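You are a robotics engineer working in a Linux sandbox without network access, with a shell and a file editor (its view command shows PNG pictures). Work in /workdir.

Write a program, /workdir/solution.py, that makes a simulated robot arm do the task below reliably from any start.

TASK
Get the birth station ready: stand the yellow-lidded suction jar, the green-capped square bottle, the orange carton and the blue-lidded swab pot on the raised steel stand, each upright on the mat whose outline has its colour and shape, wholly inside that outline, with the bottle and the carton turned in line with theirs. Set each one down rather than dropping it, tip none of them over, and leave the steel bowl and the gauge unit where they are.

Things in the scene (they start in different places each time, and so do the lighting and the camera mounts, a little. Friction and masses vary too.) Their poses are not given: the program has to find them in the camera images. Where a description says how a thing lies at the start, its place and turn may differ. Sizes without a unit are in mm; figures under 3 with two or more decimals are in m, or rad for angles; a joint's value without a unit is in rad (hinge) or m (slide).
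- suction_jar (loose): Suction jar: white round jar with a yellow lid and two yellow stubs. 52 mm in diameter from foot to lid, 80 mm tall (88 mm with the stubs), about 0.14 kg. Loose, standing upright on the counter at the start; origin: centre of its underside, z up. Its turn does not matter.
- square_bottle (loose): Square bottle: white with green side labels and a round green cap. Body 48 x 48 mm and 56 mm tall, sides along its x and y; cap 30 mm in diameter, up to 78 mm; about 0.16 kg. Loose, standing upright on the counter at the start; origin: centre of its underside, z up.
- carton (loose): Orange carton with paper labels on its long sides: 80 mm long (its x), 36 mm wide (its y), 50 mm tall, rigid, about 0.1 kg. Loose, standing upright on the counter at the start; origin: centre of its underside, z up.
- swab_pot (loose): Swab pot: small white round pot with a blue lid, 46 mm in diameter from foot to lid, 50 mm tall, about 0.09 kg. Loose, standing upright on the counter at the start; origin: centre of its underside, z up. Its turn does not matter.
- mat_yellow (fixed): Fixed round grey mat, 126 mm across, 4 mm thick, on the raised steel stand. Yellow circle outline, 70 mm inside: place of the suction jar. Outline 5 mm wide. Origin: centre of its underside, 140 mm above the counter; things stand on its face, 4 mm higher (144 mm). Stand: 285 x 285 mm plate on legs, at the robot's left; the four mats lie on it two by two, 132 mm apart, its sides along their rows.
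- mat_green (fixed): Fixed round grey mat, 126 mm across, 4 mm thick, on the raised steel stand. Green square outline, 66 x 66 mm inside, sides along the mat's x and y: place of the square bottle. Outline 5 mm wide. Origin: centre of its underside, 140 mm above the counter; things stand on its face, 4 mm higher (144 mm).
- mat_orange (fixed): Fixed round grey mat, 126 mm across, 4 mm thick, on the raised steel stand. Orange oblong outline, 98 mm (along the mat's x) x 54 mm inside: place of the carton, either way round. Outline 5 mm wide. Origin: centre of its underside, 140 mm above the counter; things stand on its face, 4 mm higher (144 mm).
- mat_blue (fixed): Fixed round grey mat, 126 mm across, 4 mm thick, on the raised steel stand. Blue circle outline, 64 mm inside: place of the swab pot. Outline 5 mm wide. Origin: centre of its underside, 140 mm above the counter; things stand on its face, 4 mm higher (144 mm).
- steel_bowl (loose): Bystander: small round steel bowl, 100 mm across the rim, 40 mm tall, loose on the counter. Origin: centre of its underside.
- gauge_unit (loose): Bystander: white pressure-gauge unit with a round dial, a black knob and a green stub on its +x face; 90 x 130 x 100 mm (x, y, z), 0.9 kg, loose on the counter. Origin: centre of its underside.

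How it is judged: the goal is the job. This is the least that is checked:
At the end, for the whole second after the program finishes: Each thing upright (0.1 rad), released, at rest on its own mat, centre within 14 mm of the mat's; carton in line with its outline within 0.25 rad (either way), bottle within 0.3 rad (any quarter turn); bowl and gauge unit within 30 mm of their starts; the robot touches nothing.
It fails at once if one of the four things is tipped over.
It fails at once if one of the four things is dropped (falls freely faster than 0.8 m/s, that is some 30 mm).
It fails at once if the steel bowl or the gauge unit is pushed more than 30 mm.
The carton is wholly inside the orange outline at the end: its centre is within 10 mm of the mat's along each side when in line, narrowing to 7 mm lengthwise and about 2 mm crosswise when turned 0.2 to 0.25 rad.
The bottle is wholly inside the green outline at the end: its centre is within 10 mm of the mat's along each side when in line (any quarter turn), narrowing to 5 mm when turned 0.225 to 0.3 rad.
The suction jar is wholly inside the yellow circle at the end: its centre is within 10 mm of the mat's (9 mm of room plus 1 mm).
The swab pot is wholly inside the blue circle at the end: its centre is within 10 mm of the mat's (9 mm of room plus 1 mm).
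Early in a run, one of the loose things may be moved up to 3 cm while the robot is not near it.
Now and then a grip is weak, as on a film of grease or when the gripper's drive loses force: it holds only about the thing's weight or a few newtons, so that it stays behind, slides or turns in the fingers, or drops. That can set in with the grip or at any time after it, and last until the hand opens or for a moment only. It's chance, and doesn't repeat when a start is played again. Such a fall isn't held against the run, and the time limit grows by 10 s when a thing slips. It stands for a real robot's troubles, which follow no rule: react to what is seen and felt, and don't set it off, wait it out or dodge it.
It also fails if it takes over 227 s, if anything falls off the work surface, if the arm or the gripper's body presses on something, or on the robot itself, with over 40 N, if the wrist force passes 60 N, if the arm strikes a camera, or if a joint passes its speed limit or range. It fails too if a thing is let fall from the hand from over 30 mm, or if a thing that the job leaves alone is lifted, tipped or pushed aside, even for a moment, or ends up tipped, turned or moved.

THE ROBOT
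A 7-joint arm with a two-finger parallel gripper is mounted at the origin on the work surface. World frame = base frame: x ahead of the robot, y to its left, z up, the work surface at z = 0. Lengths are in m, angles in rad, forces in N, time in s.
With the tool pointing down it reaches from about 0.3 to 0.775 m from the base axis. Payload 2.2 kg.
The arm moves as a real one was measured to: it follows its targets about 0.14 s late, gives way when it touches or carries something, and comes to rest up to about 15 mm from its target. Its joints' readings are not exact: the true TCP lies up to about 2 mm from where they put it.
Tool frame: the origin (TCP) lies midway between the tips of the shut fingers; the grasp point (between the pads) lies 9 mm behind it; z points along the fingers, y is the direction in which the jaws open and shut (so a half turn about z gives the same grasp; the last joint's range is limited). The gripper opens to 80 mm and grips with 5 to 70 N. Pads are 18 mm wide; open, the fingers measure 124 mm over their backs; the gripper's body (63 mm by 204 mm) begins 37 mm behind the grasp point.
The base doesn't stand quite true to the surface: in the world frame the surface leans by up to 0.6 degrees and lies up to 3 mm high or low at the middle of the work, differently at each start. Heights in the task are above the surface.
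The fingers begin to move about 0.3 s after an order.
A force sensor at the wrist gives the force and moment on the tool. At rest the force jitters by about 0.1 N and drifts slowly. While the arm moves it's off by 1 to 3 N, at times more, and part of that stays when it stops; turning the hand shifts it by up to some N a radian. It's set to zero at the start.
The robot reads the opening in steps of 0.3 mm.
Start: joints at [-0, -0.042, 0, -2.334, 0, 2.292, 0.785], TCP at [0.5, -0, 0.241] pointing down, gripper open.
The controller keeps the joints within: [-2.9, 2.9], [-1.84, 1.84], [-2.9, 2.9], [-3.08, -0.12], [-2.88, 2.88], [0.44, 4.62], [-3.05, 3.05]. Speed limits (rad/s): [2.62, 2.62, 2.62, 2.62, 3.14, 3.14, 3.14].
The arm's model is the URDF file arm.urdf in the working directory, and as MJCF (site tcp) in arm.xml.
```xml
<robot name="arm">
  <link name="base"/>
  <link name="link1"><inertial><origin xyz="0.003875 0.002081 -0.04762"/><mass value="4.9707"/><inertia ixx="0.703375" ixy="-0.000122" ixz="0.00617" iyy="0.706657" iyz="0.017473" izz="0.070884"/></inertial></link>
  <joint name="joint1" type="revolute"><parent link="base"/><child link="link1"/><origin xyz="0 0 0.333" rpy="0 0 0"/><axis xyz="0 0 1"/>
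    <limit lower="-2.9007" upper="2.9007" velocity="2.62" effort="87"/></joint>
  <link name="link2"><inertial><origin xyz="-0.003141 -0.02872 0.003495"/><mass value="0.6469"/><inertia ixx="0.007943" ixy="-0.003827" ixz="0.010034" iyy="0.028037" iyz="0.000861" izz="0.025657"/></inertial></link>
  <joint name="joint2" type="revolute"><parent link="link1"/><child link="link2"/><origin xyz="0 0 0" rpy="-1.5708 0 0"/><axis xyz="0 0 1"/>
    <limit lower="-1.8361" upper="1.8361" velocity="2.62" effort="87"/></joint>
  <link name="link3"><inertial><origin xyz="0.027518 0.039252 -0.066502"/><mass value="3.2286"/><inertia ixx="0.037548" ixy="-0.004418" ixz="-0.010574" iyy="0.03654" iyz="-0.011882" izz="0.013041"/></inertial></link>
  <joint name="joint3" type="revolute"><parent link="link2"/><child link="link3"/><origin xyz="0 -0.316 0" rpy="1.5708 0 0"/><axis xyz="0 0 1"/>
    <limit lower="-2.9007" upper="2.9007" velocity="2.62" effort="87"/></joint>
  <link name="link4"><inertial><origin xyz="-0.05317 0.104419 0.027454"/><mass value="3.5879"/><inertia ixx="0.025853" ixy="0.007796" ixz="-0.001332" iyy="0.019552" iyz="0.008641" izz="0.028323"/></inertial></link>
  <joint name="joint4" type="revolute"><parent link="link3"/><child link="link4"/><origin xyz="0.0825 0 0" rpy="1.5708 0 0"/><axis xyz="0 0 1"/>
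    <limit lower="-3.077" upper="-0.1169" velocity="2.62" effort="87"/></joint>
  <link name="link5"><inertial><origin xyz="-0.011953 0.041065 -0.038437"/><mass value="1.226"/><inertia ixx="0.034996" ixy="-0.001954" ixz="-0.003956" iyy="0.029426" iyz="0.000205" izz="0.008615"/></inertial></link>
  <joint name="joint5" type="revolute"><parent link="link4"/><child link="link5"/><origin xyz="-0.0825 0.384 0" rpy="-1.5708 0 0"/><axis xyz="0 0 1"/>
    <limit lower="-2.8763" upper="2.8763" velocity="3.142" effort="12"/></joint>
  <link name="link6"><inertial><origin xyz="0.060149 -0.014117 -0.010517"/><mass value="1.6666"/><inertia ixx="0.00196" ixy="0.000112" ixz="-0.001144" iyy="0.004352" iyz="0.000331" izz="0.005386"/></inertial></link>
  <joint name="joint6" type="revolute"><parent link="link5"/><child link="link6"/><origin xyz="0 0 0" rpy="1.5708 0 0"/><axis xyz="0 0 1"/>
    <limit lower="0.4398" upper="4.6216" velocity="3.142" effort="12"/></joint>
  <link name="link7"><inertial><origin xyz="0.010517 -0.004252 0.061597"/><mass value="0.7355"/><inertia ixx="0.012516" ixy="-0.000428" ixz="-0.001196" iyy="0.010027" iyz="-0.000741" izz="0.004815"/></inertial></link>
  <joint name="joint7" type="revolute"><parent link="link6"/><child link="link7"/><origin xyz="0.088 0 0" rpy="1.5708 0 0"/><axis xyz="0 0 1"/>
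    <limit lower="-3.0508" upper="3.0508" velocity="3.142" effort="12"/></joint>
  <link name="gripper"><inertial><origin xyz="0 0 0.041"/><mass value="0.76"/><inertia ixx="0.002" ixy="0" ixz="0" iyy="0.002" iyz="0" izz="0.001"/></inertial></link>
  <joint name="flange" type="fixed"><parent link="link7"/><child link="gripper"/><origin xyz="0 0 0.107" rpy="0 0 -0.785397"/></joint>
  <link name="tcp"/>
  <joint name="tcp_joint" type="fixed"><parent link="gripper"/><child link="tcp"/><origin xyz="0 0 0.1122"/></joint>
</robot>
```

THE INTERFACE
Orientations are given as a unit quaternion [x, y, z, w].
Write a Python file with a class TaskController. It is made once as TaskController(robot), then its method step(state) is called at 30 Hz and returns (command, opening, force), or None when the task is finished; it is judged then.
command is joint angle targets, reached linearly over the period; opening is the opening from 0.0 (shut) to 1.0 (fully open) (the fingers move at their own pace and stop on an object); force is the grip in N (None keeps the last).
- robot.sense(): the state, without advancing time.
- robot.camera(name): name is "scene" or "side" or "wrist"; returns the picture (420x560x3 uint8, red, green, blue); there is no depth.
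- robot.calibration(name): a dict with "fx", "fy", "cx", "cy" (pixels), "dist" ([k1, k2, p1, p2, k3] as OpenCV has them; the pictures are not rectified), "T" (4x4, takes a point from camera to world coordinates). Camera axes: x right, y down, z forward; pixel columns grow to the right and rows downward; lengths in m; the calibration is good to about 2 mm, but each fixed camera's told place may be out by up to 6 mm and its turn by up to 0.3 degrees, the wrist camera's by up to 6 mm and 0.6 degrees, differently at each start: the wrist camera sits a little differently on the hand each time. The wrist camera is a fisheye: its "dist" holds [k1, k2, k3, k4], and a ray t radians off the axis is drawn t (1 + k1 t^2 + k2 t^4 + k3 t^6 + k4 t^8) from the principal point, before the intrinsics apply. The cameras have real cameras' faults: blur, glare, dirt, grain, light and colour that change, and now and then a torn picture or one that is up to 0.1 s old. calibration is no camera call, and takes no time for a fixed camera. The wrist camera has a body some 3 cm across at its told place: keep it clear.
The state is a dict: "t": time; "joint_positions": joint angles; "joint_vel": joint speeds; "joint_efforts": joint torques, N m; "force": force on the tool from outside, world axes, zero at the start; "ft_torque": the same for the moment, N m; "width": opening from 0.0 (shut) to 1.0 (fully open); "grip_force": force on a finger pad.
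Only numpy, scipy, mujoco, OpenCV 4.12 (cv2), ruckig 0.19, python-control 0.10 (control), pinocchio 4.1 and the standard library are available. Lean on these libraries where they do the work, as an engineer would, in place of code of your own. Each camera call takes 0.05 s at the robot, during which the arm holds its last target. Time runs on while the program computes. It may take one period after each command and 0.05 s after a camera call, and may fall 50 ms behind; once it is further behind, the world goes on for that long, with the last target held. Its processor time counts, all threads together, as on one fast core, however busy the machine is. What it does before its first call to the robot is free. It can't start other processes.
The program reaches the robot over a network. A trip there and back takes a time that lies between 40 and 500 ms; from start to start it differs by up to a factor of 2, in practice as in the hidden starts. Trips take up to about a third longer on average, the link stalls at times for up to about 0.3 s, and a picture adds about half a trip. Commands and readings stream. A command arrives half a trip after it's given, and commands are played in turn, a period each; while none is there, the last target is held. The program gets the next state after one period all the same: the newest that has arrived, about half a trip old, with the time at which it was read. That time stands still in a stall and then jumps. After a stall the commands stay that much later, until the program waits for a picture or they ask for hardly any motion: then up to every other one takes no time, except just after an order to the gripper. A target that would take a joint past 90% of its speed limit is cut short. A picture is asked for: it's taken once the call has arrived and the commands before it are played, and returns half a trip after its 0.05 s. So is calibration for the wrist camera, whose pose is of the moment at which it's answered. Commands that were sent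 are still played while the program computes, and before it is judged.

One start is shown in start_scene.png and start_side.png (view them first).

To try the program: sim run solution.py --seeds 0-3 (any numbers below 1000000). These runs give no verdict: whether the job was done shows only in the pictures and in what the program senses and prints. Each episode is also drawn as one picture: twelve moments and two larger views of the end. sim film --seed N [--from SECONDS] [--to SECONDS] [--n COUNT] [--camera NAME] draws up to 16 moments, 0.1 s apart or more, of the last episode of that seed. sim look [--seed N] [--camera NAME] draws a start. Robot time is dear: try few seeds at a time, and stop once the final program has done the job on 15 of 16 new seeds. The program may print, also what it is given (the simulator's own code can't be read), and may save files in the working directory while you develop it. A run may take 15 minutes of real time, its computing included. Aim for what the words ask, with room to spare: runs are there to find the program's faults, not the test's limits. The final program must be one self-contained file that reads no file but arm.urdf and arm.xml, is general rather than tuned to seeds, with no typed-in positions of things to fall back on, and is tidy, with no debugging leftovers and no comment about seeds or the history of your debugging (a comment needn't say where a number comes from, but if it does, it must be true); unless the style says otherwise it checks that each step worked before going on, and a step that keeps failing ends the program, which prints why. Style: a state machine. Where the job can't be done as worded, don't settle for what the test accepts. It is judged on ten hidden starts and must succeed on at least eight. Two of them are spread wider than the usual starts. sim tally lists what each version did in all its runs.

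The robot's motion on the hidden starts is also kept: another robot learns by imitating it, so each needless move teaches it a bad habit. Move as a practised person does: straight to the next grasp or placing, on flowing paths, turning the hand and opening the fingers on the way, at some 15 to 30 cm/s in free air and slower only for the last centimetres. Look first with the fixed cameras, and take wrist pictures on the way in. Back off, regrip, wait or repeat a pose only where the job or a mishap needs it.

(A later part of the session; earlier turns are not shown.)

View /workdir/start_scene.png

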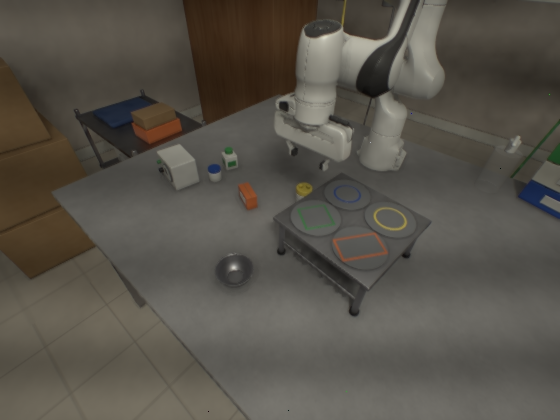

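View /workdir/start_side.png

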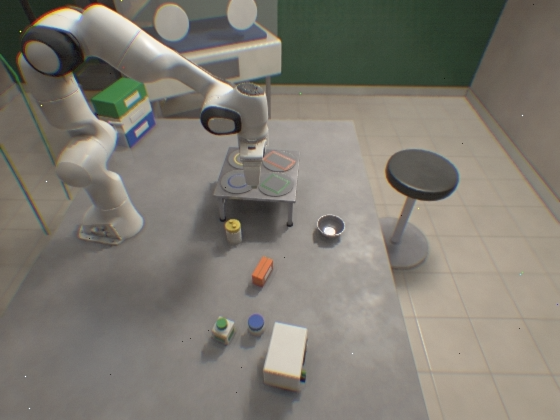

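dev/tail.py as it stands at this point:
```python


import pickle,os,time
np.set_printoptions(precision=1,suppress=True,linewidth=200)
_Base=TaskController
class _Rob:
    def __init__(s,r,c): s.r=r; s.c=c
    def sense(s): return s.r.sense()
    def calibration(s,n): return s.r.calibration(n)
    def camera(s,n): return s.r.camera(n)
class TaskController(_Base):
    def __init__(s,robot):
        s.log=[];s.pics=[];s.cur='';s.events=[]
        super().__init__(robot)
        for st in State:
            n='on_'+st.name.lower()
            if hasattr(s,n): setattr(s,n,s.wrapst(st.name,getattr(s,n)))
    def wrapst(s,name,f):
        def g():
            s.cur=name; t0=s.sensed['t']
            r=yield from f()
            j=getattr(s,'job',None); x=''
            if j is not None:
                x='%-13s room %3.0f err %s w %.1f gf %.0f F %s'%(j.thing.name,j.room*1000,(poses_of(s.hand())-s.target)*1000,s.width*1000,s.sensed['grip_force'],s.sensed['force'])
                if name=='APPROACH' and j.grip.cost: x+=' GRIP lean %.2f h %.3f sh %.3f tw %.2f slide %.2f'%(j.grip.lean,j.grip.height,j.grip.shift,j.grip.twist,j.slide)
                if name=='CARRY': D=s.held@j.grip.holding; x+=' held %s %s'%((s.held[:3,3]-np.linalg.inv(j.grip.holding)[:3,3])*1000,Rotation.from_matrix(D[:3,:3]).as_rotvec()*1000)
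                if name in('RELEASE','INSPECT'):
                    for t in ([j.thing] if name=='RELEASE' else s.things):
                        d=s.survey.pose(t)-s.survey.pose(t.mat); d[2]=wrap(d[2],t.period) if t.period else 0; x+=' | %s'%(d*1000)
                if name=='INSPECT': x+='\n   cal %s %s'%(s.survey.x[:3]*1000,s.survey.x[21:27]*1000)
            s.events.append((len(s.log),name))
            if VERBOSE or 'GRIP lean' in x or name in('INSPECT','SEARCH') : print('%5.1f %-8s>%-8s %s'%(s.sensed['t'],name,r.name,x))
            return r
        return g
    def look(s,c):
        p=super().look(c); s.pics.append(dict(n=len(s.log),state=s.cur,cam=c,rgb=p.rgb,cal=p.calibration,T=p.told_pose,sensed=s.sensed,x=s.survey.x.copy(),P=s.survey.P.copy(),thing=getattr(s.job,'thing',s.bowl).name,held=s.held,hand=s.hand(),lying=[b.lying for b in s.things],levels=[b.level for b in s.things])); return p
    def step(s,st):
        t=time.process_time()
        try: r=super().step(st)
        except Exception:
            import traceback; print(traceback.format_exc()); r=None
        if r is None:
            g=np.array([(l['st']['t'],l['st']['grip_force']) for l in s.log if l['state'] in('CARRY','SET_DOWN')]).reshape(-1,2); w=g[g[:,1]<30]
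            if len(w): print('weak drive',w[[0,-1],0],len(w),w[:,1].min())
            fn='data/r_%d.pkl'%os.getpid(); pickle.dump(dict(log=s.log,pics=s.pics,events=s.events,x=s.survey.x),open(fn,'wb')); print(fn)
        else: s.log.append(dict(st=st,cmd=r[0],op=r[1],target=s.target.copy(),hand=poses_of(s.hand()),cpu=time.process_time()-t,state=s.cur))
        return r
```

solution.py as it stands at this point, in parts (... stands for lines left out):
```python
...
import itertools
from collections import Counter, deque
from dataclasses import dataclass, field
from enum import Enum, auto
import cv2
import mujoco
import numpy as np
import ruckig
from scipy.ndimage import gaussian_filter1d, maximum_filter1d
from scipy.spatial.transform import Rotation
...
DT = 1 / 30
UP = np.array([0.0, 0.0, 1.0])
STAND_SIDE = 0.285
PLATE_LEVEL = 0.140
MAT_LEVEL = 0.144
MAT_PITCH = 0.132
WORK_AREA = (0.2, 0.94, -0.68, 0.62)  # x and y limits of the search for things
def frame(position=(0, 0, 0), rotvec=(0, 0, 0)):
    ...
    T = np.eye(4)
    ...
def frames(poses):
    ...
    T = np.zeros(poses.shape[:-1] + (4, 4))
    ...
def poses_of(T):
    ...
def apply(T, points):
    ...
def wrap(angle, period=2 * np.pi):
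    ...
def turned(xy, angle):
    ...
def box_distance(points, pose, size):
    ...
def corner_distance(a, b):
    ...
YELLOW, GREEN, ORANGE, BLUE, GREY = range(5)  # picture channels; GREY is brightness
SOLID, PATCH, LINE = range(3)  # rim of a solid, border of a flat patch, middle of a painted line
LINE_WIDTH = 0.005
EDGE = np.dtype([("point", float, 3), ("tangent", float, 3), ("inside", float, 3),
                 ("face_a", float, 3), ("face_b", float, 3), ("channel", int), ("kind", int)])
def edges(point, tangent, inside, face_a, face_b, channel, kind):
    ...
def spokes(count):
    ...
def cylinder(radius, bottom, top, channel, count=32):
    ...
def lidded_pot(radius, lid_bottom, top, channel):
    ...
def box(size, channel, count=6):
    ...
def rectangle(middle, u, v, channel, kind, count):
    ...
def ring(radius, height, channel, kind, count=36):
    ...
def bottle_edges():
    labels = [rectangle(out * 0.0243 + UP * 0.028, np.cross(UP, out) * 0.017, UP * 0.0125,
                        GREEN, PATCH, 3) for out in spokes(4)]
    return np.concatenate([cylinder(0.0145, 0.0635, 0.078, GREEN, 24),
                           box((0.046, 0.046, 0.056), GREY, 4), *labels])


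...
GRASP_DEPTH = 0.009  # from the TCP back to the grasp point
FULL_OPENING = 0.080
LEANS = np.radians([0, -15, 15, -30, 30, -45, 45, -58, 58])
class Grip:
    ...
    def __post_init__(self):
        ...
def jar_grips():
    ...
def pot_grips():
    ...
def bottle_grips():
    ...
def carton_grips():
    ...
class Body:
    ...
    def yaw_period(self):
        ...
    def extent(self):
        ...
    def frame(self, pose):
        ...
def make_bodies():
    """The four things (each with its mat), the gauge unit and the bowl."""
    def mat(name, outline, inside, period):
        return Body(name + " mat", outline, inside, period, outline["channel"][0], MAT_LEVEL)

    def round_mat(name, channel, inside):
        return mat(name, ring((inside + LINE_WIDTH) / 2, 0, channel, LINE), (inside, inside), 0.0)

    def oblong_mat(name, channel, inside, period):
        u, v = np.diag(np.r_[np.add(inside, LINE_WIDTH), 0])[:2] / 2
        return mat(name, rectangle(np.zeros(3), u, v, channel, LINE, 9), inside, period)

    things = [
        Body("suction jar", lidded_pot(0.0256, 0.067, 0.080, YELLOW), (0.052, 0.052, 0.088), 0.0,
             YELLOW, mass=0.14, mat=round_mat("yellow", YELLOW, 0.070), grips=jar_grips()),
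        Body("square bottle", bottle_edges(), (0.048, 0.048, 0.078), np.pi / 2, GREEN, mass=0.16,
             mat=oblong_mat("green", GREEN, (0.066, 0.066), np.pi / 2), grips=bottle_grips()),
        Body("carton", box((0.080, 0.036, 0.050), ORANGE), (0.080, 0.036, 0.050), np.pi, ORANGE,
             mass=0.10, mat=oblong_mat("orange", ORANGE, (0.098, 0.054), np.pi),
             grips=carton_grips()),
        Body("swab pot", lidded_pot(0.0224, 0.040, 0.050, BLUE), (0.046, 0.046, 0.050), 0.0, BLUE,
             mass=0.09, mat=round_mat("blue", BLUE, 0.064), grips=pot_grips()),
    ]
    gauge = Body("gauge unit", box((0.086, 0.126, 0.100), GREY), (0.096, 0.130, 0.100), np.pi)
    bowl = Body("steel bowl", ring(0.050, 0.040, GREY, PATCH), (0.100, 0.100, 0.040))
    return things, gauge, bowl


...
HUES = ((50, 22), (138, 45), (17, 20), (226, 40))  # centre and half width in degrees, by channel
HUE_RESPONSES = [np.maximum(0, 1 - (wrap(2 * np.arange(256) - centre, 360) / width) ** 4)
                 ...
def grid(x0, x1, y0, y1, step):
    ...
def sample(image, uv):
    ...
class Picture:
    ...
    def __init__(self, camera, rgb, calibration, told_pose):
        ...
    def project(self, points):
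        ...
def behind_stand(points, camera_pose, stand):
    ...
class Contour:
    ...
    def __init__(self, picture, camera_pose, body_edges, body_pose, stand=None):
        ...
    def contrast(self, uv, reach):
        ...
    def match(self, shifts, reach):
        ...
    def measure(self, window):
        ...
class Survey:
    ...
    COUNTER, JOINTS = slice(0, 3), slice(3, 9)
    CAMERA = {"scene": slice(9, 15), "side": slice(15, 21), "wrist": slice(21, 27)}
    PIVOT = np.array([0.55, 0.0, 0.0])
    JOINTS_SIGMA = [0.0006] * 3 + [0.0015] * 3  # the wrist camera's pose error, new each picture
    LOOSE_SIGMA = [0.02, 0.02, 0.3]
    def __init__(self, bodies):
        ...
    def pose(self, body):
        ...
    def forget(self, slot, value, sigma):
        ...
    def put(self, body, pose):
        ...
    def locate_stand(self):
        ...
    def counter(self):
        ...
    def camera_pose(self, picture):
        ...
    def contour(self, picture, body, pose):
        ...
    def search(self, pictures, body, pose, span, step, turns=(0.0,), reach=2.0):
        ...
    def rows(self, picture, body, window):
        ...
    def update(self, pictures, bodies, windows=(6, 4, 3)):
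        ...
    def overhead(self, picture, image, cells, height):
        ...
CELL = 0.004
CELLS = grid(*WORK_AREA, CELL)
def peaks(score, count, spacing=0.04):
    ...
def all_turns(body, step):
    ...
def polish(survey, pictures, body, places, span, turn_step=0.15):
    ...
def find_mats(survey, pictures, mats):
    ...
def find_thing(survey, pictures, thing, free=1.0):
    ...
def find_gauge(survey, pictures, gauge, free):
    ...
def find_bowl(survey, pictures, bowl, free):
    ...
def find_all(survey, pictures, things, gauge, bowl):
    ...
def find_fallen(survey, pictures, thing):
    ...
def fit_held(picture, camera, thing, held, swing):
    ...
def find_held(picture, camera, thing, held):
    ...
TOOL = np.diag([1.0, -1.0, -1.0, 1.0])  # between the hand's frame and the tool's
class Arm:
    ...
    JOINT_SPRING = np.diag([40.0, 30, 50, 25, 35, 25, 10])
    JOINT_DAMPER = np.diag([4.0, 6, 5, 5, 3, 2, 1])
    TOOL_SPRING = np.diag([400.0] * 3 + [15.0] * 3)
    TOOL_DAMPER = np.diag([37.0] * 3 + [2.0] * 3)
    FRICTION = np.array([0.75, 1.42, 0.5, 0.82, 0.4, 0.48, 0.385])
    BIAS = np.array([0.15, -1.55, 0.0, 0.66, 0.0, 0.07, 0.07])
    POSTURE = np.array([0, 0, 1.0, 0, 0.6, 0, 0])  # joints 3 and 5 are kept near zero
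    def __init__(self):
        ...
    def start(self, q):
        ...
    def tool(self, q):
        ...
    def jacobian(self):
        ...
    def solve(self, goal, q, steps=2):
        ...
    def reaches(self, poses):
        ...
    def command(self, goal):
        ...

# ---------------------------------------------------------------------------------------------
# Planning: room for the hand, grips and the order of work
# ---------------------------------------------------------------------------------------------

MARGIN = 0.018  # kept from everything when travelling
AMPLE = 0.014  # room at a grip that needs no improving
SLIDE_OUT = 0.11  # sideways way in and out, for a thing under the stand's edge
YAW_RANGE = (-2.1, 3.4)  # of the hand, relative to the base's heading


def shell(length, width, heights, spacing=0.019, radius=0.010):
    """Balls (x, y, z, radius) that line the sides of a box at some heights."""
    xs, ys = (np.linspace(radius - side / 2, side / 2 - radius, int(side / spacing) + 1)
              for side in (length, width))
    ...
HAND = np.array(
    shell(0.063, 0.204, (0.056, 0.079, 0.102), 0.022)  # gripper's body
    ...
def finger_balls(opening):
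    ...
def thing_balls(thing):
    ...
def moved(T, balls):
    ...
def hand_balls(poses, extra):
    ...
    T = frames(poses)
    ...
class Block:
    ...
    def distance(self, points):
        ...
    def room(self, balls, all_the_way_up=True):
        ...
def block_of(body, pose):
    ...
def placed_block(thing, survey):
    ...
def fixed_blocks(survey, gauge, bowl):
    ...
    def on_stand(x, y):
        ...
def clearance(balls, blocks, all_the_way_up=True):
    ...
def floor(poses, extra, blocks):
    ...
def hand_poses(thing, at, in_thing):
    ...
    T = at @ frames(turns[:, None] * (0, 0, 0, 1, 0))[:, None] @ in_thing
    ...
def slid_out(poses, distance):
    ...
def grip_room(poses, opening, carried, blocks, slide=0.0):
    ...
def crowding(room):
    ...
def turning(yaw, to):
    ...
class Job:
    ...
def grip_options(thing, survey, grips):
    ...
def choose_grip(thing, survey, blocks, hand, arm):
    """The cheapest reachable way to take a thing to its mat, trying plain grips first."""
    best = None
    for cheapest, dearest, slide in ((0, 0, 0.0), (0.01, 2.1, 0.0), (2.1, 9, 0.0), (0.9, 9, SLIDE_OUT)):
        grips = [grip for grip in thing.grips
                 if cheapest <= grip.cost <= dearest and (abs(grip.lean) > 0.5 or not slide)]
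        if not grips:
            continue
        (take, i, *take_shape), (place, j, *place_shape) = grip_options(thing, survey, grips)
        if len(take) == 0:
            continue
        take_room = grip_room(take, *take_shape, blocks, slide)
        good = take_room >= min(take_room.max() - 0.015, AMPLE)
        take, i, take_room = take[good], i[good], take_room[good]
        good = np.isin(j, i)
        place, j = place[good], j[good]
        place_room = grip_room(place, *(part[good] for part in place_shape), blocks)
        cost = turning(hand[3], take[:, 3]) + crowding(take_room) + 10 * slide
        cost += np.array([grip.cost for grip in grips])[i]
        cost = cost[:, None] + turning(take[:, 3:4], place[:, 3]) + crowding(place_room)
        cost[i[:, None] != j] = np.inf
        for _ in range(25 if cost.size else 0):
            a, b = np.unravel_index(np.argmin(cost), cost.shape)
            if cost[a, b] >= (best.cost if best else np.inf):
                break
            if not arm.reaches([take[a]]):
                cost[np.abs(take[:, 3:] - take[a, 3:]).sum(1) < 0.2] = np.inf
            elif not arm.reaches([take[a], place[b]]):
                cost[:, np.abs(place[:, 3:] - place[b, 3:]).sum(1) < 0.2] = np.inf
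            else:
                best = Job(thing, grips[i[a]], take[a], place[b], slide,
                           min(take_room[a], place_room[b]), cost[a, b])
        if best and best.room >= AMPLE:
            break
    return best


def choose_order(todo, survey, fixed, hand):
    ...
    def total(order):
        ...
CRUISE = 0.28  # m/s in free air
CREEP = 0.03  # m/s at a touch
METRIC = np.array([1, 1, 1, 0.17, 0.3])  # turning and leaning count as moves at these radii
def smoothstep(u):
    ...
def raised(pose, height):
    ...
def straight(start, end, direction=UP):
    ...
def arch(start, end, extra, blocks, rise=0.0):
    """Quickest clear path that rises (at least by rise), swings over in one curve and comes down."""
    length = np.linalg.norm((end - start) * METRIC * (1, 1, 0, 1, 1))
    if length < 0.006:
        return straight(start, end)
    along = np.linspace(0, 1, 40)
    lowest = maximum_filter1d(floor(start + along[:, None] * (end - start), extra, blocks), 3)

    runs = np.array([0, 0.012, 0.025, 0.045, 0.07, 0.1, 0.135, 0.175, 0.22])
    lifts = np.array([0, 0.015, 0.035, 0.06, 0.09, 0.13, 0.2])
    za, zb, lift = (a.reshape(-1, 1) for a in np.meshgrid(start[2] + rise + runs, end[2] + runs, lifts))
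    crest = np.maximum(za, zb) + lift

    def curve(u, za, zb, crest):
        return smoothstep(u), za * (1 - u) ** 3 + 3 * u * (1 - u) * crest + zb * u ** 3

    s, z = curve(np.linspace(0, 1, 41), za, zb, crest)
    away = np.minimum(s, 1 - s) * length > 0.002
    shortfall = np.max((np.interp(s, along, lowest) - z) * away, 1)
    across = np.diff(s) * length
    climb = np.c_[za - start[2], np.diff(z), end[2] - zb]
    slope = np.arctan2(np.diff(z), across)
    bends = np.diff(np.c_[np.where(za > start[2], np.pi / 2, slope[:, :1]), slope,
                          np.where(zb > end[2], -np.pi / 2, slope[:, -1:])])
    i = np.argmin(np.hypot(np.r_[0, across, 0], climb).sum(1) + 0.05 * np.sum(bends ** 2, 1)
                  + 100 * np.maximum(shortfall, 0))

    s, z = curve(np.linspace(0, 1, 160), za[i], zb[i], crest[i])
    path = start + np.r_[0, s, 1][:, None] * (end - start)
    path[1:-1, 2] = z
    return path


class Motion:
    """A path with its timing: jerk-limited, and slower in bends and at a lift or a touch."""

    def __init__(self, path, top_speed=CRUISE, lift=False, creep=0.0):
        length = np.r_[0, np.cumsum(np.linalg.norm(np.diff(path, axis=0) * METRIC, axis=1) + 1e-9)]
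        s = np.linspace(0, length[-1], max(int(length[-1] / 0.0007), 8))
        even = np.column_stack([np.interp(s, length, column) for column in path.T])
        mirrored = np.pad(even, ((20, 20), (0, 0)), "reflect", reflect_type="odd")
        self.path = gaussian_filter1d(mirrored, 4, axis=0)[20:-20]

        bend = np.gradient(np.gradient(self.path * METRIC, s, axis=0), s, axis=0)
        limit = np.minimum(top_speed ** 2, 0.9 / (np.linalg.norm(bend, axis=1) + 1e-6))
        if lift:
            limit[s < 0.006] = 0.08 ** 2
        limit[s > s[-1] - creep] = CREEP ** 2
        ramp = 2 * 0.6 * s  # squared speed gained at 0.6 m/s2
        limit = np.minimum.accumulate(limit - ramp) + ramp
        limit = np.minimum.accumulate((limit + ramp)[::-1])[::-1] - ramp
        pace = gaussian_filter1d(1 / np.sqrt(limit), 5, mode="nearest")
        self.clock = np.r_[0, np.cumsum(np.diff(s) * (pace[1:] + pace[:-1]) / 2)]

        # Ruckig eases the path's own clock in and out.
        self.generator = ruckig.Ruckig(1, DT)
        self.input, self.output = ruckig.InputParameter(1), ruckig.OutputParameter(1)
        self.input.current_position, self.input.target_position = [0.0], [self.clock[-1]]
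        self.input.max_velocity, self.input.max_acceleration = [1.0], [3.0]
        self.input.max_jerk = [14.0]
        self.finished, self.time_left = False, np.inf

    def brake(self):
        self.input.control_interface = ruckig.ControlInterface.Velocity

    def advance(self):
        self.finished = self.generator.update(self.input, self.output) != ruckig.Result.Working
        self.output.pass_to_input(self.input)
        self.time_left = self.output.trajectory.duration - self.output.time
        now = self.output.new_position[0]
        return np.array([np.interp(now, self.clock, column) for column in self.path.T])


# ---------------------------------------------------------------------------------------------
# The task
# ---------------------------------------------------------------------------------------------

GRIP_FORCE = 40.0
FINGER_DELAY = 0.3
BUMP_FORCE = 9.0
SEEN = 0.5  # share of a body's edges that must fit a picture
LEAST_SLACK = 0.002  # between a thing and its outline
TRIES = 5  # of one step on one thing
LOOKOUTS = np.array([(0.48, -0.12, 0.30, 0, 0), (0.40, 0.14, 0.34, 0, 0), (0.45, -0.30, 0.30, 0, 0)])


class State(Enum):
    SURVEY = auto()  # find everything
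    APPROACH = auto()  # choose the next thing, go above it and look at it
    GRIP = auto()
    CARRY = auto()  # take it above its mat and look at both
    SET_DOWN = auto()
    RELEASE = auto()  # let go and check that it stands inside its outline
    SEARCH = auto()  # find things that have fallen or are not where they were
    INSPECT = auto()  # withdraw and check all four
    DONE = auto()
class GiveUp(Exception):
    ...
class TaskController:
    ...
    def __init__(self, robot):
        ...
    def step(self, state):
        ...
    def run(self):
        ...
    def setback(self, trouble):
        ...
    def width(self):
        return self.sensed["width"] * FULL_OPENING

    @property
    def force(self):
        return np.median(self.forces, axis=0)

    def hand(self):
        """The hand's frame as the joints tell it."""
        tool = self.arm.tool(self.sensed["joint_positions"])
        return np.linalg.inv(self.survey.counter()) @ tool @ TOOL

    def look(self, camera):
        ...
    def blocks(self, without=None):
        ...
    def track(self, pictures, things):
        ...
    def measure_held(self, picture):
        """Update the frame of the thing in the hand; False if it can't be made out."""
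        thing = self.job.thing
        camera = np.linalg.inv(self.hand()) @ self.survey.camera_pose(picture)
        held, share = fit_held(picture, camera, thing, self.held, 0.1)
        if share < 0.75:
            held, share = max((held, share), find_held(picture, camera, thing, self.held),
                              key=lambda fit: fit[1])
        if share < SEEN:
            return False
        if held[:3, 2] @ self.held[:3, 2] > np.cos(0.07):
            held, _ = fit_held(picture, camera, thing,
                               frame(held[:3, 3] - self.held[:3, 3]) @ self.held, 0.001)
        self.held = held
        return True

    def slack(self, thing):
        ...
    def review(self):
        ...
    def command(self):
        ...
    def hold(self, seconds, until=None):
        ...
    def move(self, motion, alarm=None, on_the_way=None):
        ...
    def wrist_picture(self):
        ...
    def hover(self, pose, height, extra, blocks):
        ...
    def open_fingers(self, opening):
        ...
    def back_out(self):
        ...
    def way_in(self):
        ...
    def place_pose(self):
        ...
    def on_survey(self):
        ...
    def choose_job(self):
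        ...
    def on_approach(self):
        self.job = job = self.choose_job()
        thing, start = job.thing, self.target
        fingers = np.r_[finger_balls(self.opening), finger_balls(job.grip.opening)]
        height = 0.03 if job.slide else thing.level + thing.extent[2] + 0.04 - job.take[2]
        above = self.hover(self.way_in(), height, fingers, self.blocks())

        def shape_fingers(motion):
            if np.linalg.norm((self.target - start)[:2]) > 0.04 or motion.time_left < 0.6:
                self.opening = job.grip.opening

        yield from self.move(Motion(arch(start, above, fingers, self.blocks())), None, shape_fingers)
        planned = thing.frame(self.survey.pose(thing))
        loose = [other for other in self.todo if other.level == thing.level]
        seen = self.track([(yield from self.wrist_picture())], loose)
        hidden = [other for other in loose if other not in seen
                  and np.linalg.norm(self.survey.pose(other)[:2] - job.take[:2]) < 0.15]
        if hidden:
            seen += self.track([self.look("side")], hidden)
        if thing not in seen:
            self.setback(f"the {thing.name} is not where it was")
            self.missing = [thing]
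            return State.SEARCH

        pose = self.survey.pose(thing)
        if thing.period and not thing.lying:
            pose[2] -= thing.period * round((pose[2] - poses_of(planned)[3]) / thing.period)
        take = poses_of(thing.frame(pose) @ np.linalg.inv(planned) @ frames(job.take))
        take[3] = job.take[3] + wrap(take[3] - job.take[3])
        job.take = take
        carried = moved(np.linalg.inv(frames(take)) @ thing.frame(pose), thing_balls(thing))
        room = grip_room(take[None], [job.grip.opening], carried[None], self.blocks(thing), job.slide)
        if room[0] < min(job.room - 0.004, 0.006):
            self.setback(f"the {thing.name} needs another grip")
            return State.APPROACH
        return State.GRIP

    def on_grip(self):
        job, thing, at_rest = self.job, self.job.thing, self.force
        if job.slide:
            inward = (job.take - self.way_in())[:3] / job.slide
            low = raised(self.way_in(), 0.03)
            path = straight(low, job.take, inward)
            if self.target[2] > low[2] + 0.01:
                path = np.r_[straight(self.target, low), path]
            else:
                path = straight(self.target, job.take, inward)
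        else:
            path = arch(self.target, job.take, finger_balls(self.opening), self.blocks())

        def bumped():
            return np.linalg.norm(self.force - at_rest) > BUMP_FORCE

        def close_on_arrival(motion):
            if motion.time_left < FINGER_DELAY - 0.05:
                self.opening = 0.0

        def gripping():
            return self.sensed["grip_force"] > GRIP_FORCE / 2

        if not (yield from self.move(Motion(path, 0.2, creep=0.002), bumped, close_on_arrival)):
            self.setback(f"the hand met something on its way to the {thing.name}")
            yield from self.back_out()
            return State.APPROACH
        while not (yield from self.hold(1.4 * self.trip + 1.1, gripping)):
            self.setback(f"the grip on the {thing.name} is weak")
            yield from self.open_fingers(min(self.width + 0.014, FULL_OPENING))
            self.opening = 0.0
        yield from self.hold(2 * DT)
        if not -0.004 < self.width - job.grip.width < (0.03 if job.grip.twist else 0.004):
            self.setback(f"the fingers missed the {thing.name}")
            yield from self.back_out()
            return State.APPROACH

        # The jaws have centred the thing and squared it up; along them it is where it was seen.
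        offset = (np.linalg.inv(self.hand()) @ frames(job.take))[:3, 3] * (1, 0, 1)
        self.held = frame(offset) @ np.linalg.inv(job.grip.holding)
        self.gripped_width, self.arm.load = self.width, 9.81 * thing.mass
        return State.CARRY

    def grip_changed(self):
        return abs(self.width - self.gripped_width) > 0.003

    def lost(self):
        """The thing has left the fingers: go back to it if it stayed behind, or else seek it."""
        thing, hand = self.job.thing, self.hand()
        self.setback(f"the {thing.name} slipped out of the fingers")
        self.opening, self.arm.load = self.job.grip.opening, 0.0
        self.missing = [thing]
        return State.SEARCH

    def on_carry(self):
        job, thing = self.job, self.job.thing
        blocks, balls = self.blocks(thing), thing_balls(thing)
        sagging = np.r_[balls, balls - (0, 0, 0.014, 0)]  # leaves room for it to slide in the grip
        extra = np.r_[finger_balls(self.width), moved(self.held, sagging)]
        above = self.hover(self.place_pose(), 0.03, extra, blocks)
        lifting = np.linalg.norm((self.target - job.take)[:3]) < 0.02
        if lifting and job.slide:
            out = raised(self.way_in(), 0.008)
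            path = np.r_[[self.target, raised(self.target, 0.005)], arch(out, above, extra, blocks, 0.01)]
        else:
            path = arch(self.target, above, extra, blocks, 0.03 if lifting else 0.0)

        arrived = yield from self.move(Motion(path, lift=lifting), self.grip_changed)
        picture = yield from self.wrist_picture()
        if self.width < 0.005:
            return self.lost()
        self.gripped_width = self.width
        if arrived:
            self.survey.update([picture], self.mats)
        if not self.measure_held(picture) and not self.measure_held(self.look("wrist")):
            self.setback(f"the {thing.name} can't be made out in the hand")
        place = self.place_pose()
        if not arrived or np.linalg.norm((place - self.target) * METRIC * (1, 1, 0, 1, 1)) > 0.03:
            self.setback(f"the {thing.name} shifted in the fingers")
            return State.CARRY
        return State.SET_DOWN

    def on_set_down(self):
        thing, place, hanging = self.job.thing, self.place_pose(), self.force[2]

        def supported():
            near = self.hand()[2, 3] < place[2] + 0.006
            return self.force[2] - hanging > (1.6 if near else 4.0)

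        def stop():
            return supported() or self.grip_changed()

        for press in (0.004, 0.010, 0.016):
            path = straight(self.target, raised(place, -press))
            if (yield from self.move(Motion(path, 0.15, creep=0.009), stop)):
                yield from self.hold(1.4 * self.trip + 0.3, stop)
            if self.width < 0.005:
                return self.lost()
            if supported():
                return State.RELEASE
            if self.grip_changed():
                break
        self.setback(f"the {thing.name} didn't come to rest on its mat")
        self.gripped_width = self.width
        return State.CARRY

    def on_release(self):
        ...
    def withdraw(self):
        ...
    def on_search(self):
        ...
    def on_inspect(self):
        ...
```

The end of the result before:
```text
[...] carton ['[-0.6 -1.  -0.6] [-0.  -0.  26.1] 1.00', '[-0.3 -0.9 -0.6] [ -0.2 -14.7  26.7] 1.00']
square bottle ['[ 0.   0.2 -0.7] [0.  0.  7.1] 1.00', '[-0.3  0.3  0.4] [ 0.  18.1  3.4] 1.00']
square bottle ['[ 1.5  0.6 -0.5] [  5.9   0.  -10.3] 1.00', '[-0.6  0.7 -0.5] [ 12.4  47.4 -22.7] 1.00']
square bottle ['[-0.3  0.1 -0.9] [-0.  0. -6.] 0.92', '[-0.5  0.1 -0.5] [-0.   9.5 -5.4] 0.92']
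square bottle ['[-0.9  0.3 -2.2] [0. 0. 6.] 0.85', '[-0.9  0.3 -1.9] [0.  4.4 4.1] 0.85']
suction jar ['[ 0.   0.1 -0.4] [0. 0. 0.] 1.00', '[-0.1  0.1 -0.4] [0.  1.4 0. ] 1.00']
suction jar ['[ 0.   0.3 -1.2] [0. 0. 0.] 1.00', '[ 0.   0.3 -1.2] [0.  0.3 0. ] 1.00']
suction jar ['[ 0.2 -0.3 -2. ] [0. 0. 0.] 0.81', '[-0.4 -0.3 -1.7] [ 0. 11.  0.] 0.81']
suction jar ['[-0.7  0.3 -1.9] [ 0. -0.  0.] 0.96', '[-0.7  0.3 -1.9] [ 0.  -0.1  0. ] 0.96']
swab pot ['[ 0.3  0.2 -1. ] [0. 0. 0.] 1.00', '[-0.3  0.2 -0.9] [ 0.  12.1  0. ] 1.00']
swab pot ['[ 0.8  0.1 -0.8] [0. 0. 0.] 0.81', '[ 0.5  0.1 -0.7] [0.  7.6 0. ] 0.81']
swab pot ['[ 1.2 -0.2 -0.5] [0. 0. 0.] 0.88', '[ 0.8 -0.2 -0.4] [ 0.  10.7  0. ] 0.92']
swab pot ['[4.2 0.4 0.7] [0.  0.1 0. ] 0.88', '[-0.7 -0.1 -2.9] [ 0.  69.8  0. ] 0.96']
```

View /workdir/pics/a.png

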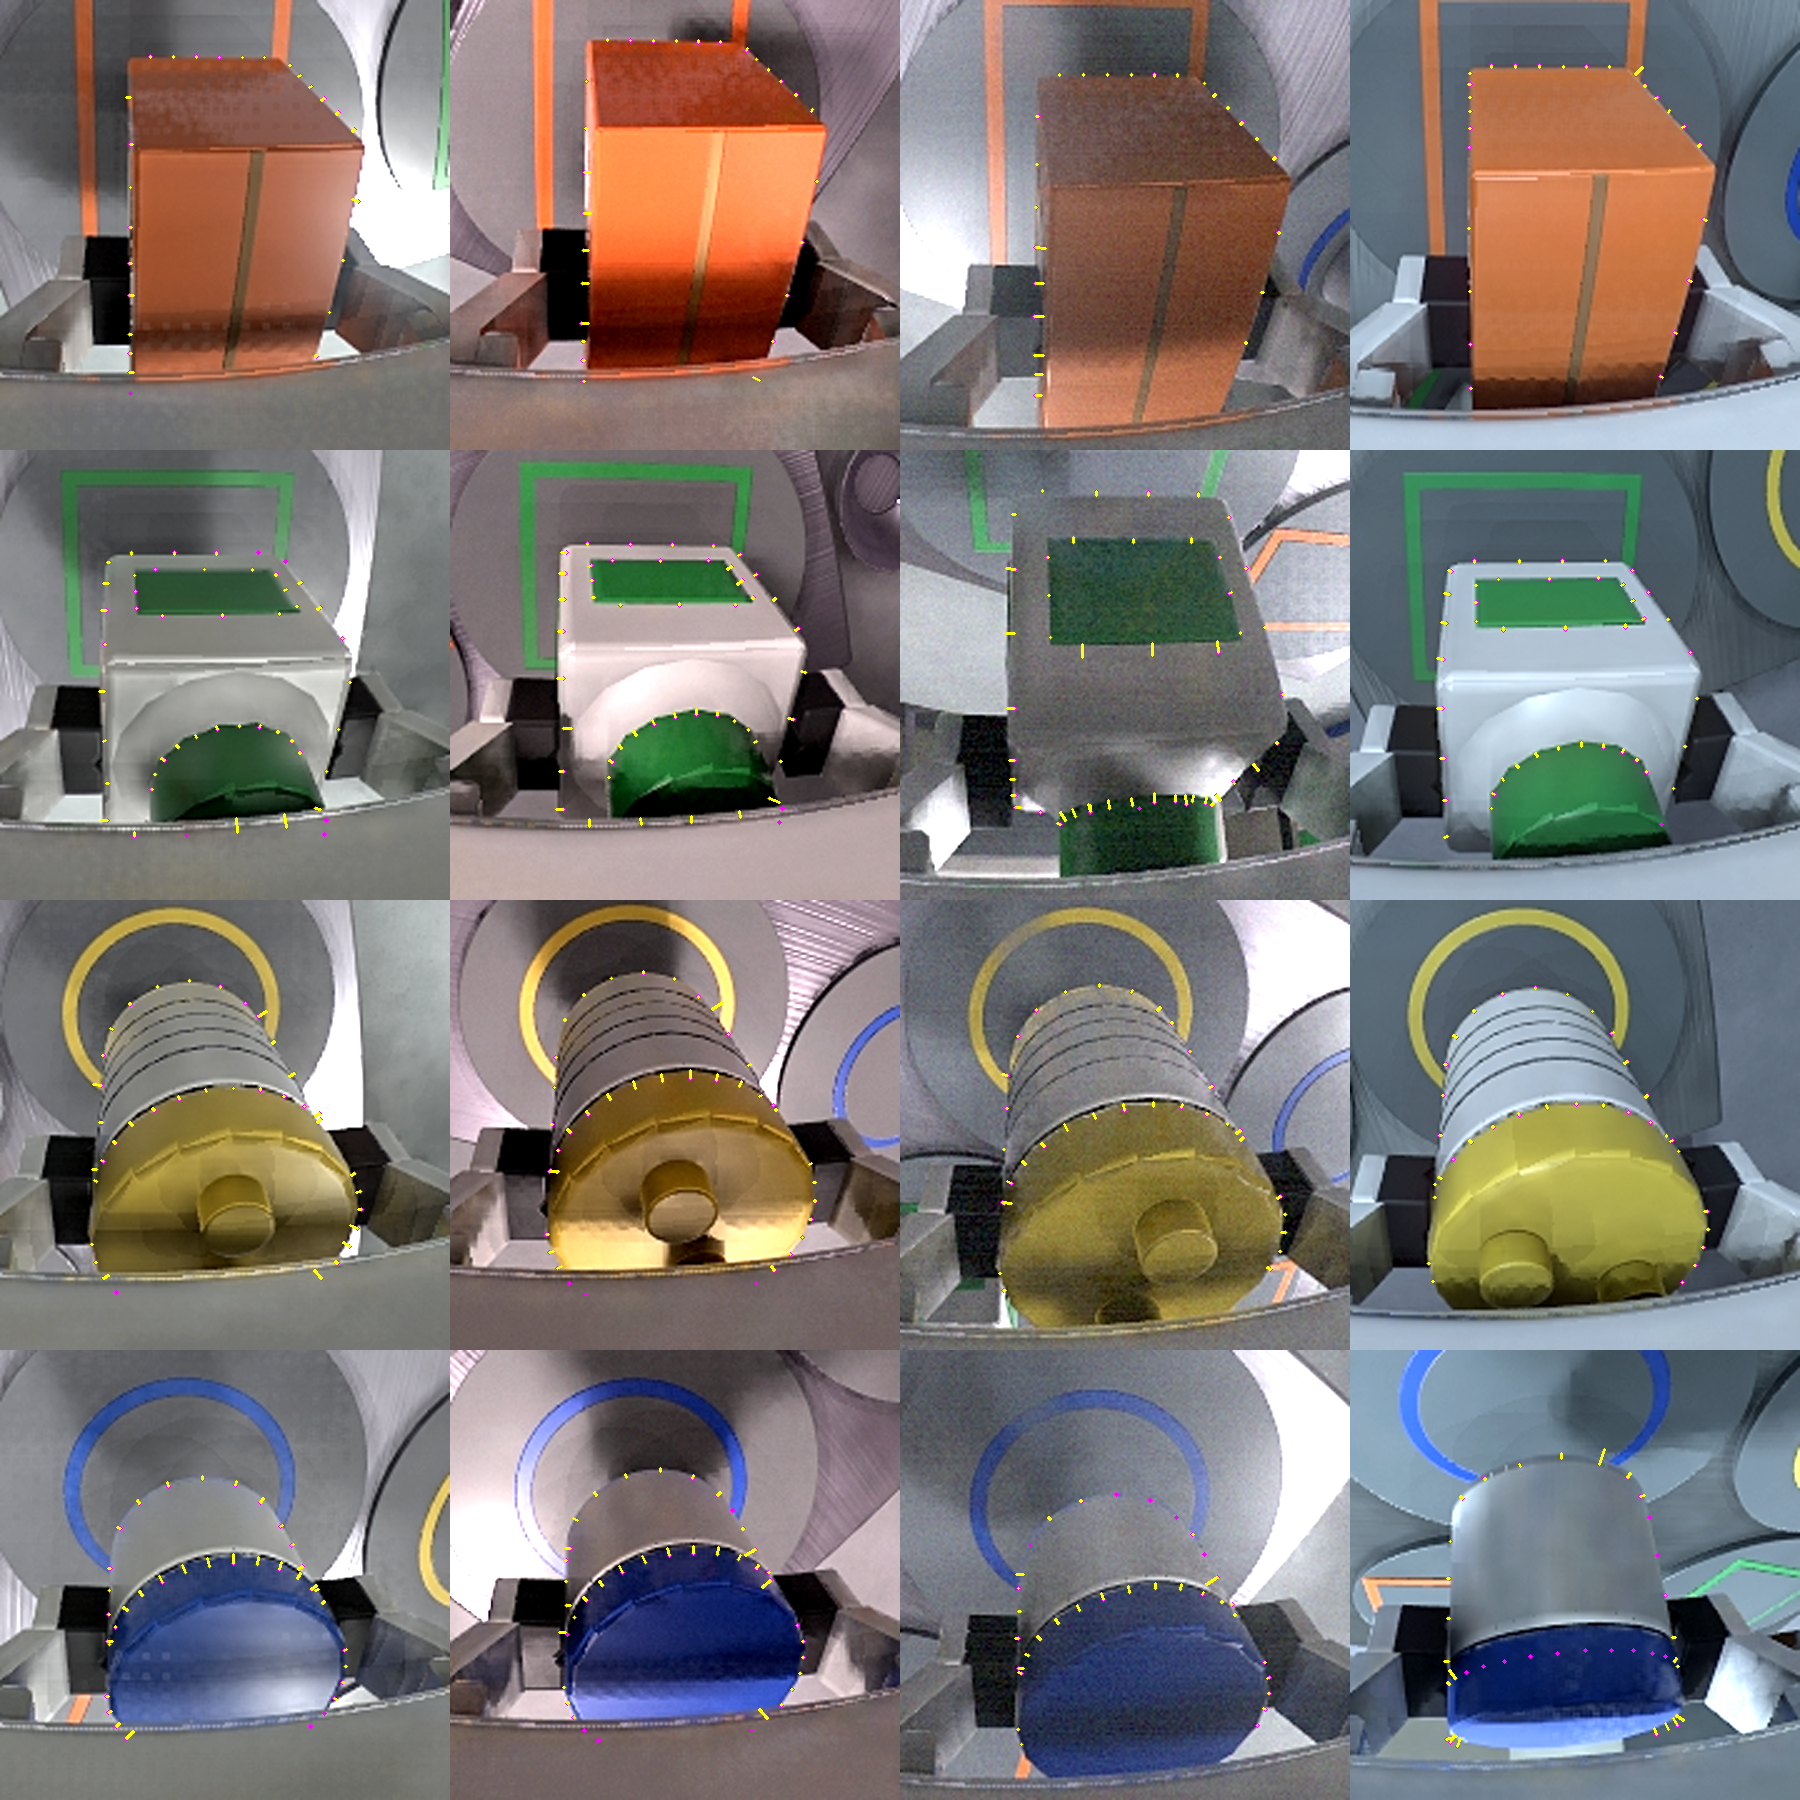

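```bash
cd /workdir; export OMP_NUM_THREADS=1; python - <<'E'
def sub(f,*pairs):
    s=open(f).read()
    for a,b in pairs:
        assert a in s,(f,a); s=s.replace(a,b)
    open(f,'w').write(s)
sub('src/10_shapes.py',("0.0256, 0.067,","0.0257, 0.066,"),("0.0224, 0.040,","0.0226, 0.038,"),("0.0145, 0.0635,","0.0146, 0.0622,"))
sub('src/40_plan.py',("SLIDE_OUT = 0.11  # sideways way in and out, for a thing under the stand's edge\n",
"""# Kinds of grip in the order they are tried: least and most cost, and the length of a sideways way
# in and out, for a thing at or under the stand's edge.
GRIP_KINDS = ((0, 0, 0.0), (0.01, 2.1, 0.0), (2.1, 9, 0.0), (0.9, 9, 0.06), (0.9, 9, 0.11))
"""),("in ((0, 0, 0.0), (0.01, 2.1, 0.0), (2.1, 9, 0.0), (0.9, 9, SLIDE_OUT)):","in GRIP_KINDS:"))
sub('src/50_task.py',("np.cos(0.07)","np.cos(0.09)"),("(0.004, 0.010, 0.016)","(0.006, 0.012, 0.018)"),("creep=0.009","creep=0.010"),
('''        while not (yield from self.hold(1.4 * self.trip + 1.1, gripping)):
            self.setback(f"the grip on the {thing.name} is weak")
            yield from self.open_fingers(min(self.width + 0.014, FULL_OPENING))
            self.opening = 0.0
        yield from self.hold(2 * DT)
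''','''        return State.CLOSE

    def on_close(self):
        job, thing = self.job, self.job.thing
        self.opening = 0.0
        if not (yield from self.hold(1.4 * self.trip + 1.1, self.gripping)):
            return State.REGRIP
        yield from self.hold(2 * DT)
'''),
('''        def gripping():
            return self.sensed["grip_force"] > GRIP_FORCE / 2

''',''),
('''    def grip_changed(self):
        return abs(self.width - self.gripped_width) > 0.003

    def lost(self):
        """The thing has left the fingers: go back to it if it stayed behind, or else seek it."""
        thing, hand = self.job.thing, self.hand()
        self.setback(f"the {thing.name} slipped out of the fingers")
        self.opening, self.arm.load = self.job.grip.opening, 0.0
        self.missing = [thing]
        return State.SEARCH
''','''    def on_regrip(self):
        job = self.job
        self.setback(f"the grip on the {job.thing.name} is weak")
        if np.any(self.target != job.take):
            yield from self.move(Motion(np.array([self.target, job.take]), 0.1, creep=0.004))
        yield from self.open_fingers(min(self.width + 0.014, FULL_OPENING))
        return State.CLOSE

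    def lost(self, picture=None):
        """The thing has left the fingers: go back to it if it stayed behind, or else seek it."""
        thing = self.job.thing
        self.setback(f"the {thing.name} slipped out of the fingers")
        self.opening, self.arm.load = self.job.grip.opening, 0.0
        if picture and self.track([picture], [thing]):
            return State.APPROACH
        self.missing = [thing]
        return State.SEARCH
'''),
('''    def hand(self):''','''    def gripping(self):
        return self.sensed["grip_force"] > 0.7 * GRIP_FORCE

    def grip_changed(self):
        return abs(self.width - self.gripped_width) > 0.003

    def hand(self):'''),
('''        arrived = yield from self.move(Motion(path, lift=lifting), self.grip_changed)
        picture = yield from self.wrist_picture()
        if self.width < 0.005:
            return self.lost()
''','''        def barely_lifted(distance):
            return lifting and np.linalg.norm((self.target - job.take)[:3]) < distance

        def alarm():
            return self.grip_changed() or (barely_lifted(0.012) and not self.gripping())

        arrived = yield from self.move(Motion(path, lift=lifting), alarm)
        if not arrived and barely_lifted(0.04) and not self.grip_changed():
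            return State.REGRIP
        picture = yield from self.wrist_picture()
        if self.width < 0.005:
            return self.lost(picture)
'''),
("    GRIP = auto()\n","    DESCEND = auto()  # bring the open fingers around it\n    CLOSE = auto()\n    REGRIP = auto()  # the grip is weak: open and close again where it stands\n"),
("State.GRIP","State.DESCEND"),("def on_grip","def on_descend"),
)
s=open('dev/tail.py').read()
s=s.replace("        if r is None:\n","""        if r is not None and DROP and s.cur=='CARRY' and s.job.thing.name in DROP:
            k=s.__dict__.setdefault('dropped',{}); n=s.job.thing.name
            if n not in k and s.target[2]-s.job.take[2]>DROP[n]: k[n]=0
            if n in k and k[n]<5: k[n]+=1; r=(r[0],s.gripped_width/.08+.1,r[2])
        if r is None:
""",1)
s=s.replace("if name=='INSPECT': x+=","if name=='SEARCH': x+=' found '+str([(t.name,t.level,t.lying,(s.survey.pose(t)*1000).round().tolist()) for t in s.todo])\n                if name=='INSPECT': x+=")
open('dev/tail.py','w').write(s)
E
cat > dev/build.sh <<'E'
cd /workdir; cat src/*.py > solution.py; (cat solution.py; echo "VERBOSE=${1:-1}; DROP=dict(${2:-})"; cat dev/tail.py) > dev/run.py
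E
sh dev/build.sh 0; python dev/t7.py data/r_126*.pkl;  sim run dev/run.py --seeds 33,35,9,13 || true
```

```text
carton ['[-0.2 -0.   0.8] [-0. -0.  5.] 0.96', '[ 0.  -0.1  0.7] [ -0.  -12.3   5.7] 0.96']
carton ['[-0.2 -0.6 -1. ] [-0.  -0.  12.5] 1.00', '[ 0.1 -0.7 -1.2] [ -0.2 -22.3  14.3] 1.00']
carton ['[-0.4 -0.2 -0.8] [-0.  -0.  15.8] 0.96', '[-0.3 -0.3 -0.9] [-0.  -6.4 15.3] 0.96']
carton ['[-0.6 -1.  -0.6] [-0.  -0.  26.1] 1.00', '[-0.3 -0.9 -0.6] [ -0.2 -14.7  26.7] 1.00']
square bottle ['[-0.   0.1  0.4] [ 0.  -0.  -2.7] 0.96', '[ 0.1  0.  -0. ] [-0.  -7.6  0.2] 0.96']
square bottle ['[-0.4  0.4 -0.4] [-0.  -0.   5.6] 0.88', '[-0.3  0.3 -0.9] [-0.  -6.3  6.8] 0.92']
square bottle ['[0.3 0.3 0.8] [0.  0.  6.6] 1.00', '[0.2 0.3 0.9] [0.  2.4 6.1] 1.00']
square bottle ['[0.7 0.5 0.7] [ 4.3  0.  -7.5] 0.87', '[-0.4  0.8  1.1] [  6.4  45.  -11.7] 0.96']
suction jar ['[-0.2 -0.4 -1.8] [0. 0. 0.] 0.81', '[-0.5 -0.4 -1.7] [0.  4.8 0. ] 0.81']
suction jar ['[-0.5  0.1 -1.1] [ 0. -0.  0.] 1.00', '[ 0.   0.1 -1.2] [ 0.  -7.9  0. ] 1.00']
suction jar ['[-0.7 -0.  -0.6] [ 0. -0.  0.] 1.00', '[-0.1 -0.  -0.6] [ 0.  -7.8  0. ] 1.00']
suction jar ['[-1.3  0.1 -2.1] [ 0. -0.  0.] 0.91', '[-0.8  0.1 -2.2] [ 0.  -8.3  0. ] 0.91']
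swab pot ['[ 0.4 -0.3 -2.1] [0. 0. 0.] 1.00', '[-0.8 -0.5 -2.9] [ 0.  19.9  0. ] 1.00']
swab pot ['[-0.1 -0.6 -0.7] [ 0. -0.  0.] 0.83', '[ 0.5 -0.5 -0.8] [  0.  -14.8   0. ] 0.84']
swab pot ['[-0.5 -0.2 -1. ] [ 0. -0.  0.] 0.81', '[ 0.3 -0.2 -1. ] [  0.  -18.4   0. ] 0.78']
swab pot ['[-0.9 -0.1 -0.6] [ 0. -0.  0.] 1.00', '[-0.2 -0.1 -0.6] [  0.  -14.2   0. ] 1.00']
seed 33: ran (60.88 s, 1.37 s of it while the program computed)
  peaks (forces smoothed over 0.04 s; joint_speed as a share of its limit): {'wrist_N': 4.75, 'joint_speed': 0.3}
  printed:
      5.8 APPROACH>DESCEND  suction jar   room  22 err [ 0.5  0.1  0.7 -2.1 -2.8] w 77.9 gf 0 F [ 0.9 -1.1 -0.2] GRIP lean 0.52 h 0.065 sh 0.000 tw 0.00 slide 0.06
    14.1 s: the suction jar can't be made out on its mat
     17.3 SEARCH  >APPROACH suction jar   room  22 err [ 0.4  2.1  1.2 -6.2  9.5] w 77.9 gf 0 F [ 0.7 -1.2 -0.3] found [('square bottle', 0.0, False, [401.0, -275.0, 720.0]), ('carton', 0.0, False, [608.0, -249.0, 2662.0]), ('swab pot', 0.0, False, [468.0, -130.0, 0.0])]
    23.5 s: the grip on the square bottle is weak
     59.3 INSPECT >DONE     swab pot      room  21 err [-0.3  0.7 -0.3 -1.5 -9.1] w 71.9 gf 0 F [-0.4 -0.4 -0.4] | [-0.7  0.5  0. ] | [ 0.2  0.8 -5.4] | [ 0.7  0.5 11.5] | [1.2 1.7 0. ]
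       cal [-1.6 -1.   7.8] [-2.4  4.4 -0.6  0.2  6.7 -9.7]
    Done: all four things stand inside their outlines.
    weak drive [23.2 23.5] 10 2.8728285804390907
    data/r_19757.pkl
seed 35: ran (55.38 s, 0.94 s of it while the program computed)
  peaks (forces smoothed over 0.04 s; joint_speed as a share of its limit): {'wrist_N': 4.51, 'joint_speed': 0.3}
  printed:
     42.5 APPROACH>DESCEND  square bottle room   6 err [ 1.5  0.6 -1.2 -6.8 -2.7] w 55.9 gf 0 F [-0.8 -1.8 -1.5] GRIP lean 1.01 h 0.073 sh 0.000 tw 0.00 slide 0.06
     53.7 INSPECT >DONE     square bottle room   6 err [ -0.3  -1.5  -2.1   3.6 -16.2] w 55.9 gf 0 F [-0.1 -1.6 -1.8] | [ 1.4 -1.   0. ] | [ 1.4  1.2 -9.9] | [ 2.6  0.7 20.3] | [ 1.7 -0.4  0. ]
       cal [0.  3.9 1.8] [-3.  -2.9 -6.4  3.9  5.9  2.6]
    Done: all four things stand inside their outlines.
    weak drive [20.2 20.5] 12 6.257885321974754
    data/r_19759.pkl
seed 9: ran (65.58 s, 1.58 s of it while the program computed)
  peaks (forces smoothed over 0.04 s; joint_speed as a share of its limit): {'wrist_N': 5.61, 'joint_speed': 0.47}
  printed:
      5.7 APPROACH>DESCEND  carton        room  12 err [ 0.8  1.8  0.3 -1.7  5.2] w 80.1 gf 0 F [-1.7 -1.3  0.5] GRIP lean -0.26 h 0.039 sh -0.015 tw 0.61 slide 0.00
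    12.3 s: the carton shifted in the fingers
    14.4 s: the carton can't be made out in the hand
    16.5 s: the carton can't be made out on its mat
     18.9 SEARCH  >APPROACH carton        room  12 err [ 0.8 -2.9  0.4  2.  -7.7] w 80.1 gf 0 F [-0.1  0.6  0. ] found [('suction jar', 0.0, False, [518.0, -77.0, 0.0]), ('square bottle', 0.0, False, [636.0, -80.0, 904.0]), ('carton', 0.144, False, [433.0, 336.0, 29.0]), ('swab pot', 0.0, False, [562.0, -246.0, 0.0])]
     64.0 INSPECT >DONE     carton        room   0 err [-0.5 -1.   0.3 -1.5 -6.9] w 61.9 gf 0 F [-0.5  0.5 -0.3] | [0.1 1.  0. ] | [  0.5   0.7 -10.3] | [ 0.6  0.4 -8.5] | [0.5 1.2 0. ]
       cal [-0.9 -3.1  7.5] [-4.  -1.4  0.1 -4.6  0.2 -4.4]
    Done: all four things stand inside their outlines.
    data/r_19760.pkl
seed 13: ran (58.76 s, 0.89 s of it while the program computed)
  peaks (forces smoothed over 0.04 s; joint_speed as a share of its limit): {'wrist_N': 5.87, 'joint_speed': 0.87}
  printed:
      6.5 APPROACH>DESCEND  square bottle room   9 err [-0.8 -0.1  0.6  2.8 10.8] w 74.1 gf 0 F [ 0.8 -2.9 -1.8] GRIP lean -0.79 h 0.050 sh 0.000 tw 0.00 slide 0.00
     33.2 APPROACH>DESCEND  swab pot      room  11 err [0.8 0.9 0.4 4.1 4.6] w 71.9 gf 0 F [ 2.4 -1.   0.5] GRIP lean 0.26 h 0.032 sh 0.000 tw 0.00 slide 0.00
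     57.1 INSPECT >DONE     carton        room  23 err [-0.  -0.4  0.9  0.   9. ] w 61.9 gf 0 F [ 3.8 -0.8 -0.1] | [-0.8  2.2  0. ] | [ -0.8  -0.5 -26.2] | [ 0.1 -0.7  5.7] | [-0.6  2.2  0. ]
       cal [-0.9  4.2  5.5] [-3.8 -2.6  1.8 -4.8 -2.4 -4.7]
    Done: all four things stand inside their outlines.
    weak drive [14.  15.5] 48 26.29672408103943
    data/r_19761.pkl
seed 9 drawn, picture: /workdir/pics/film_48_9.png
seed 13 drawn, picture: /workdir/pics/film_48_13.png
seed 33 drawn, picture: /workdir/pics/film_48_33.png
seed 35 drawn, picture: /workdir/pics/film_48_35.png
4 run
```

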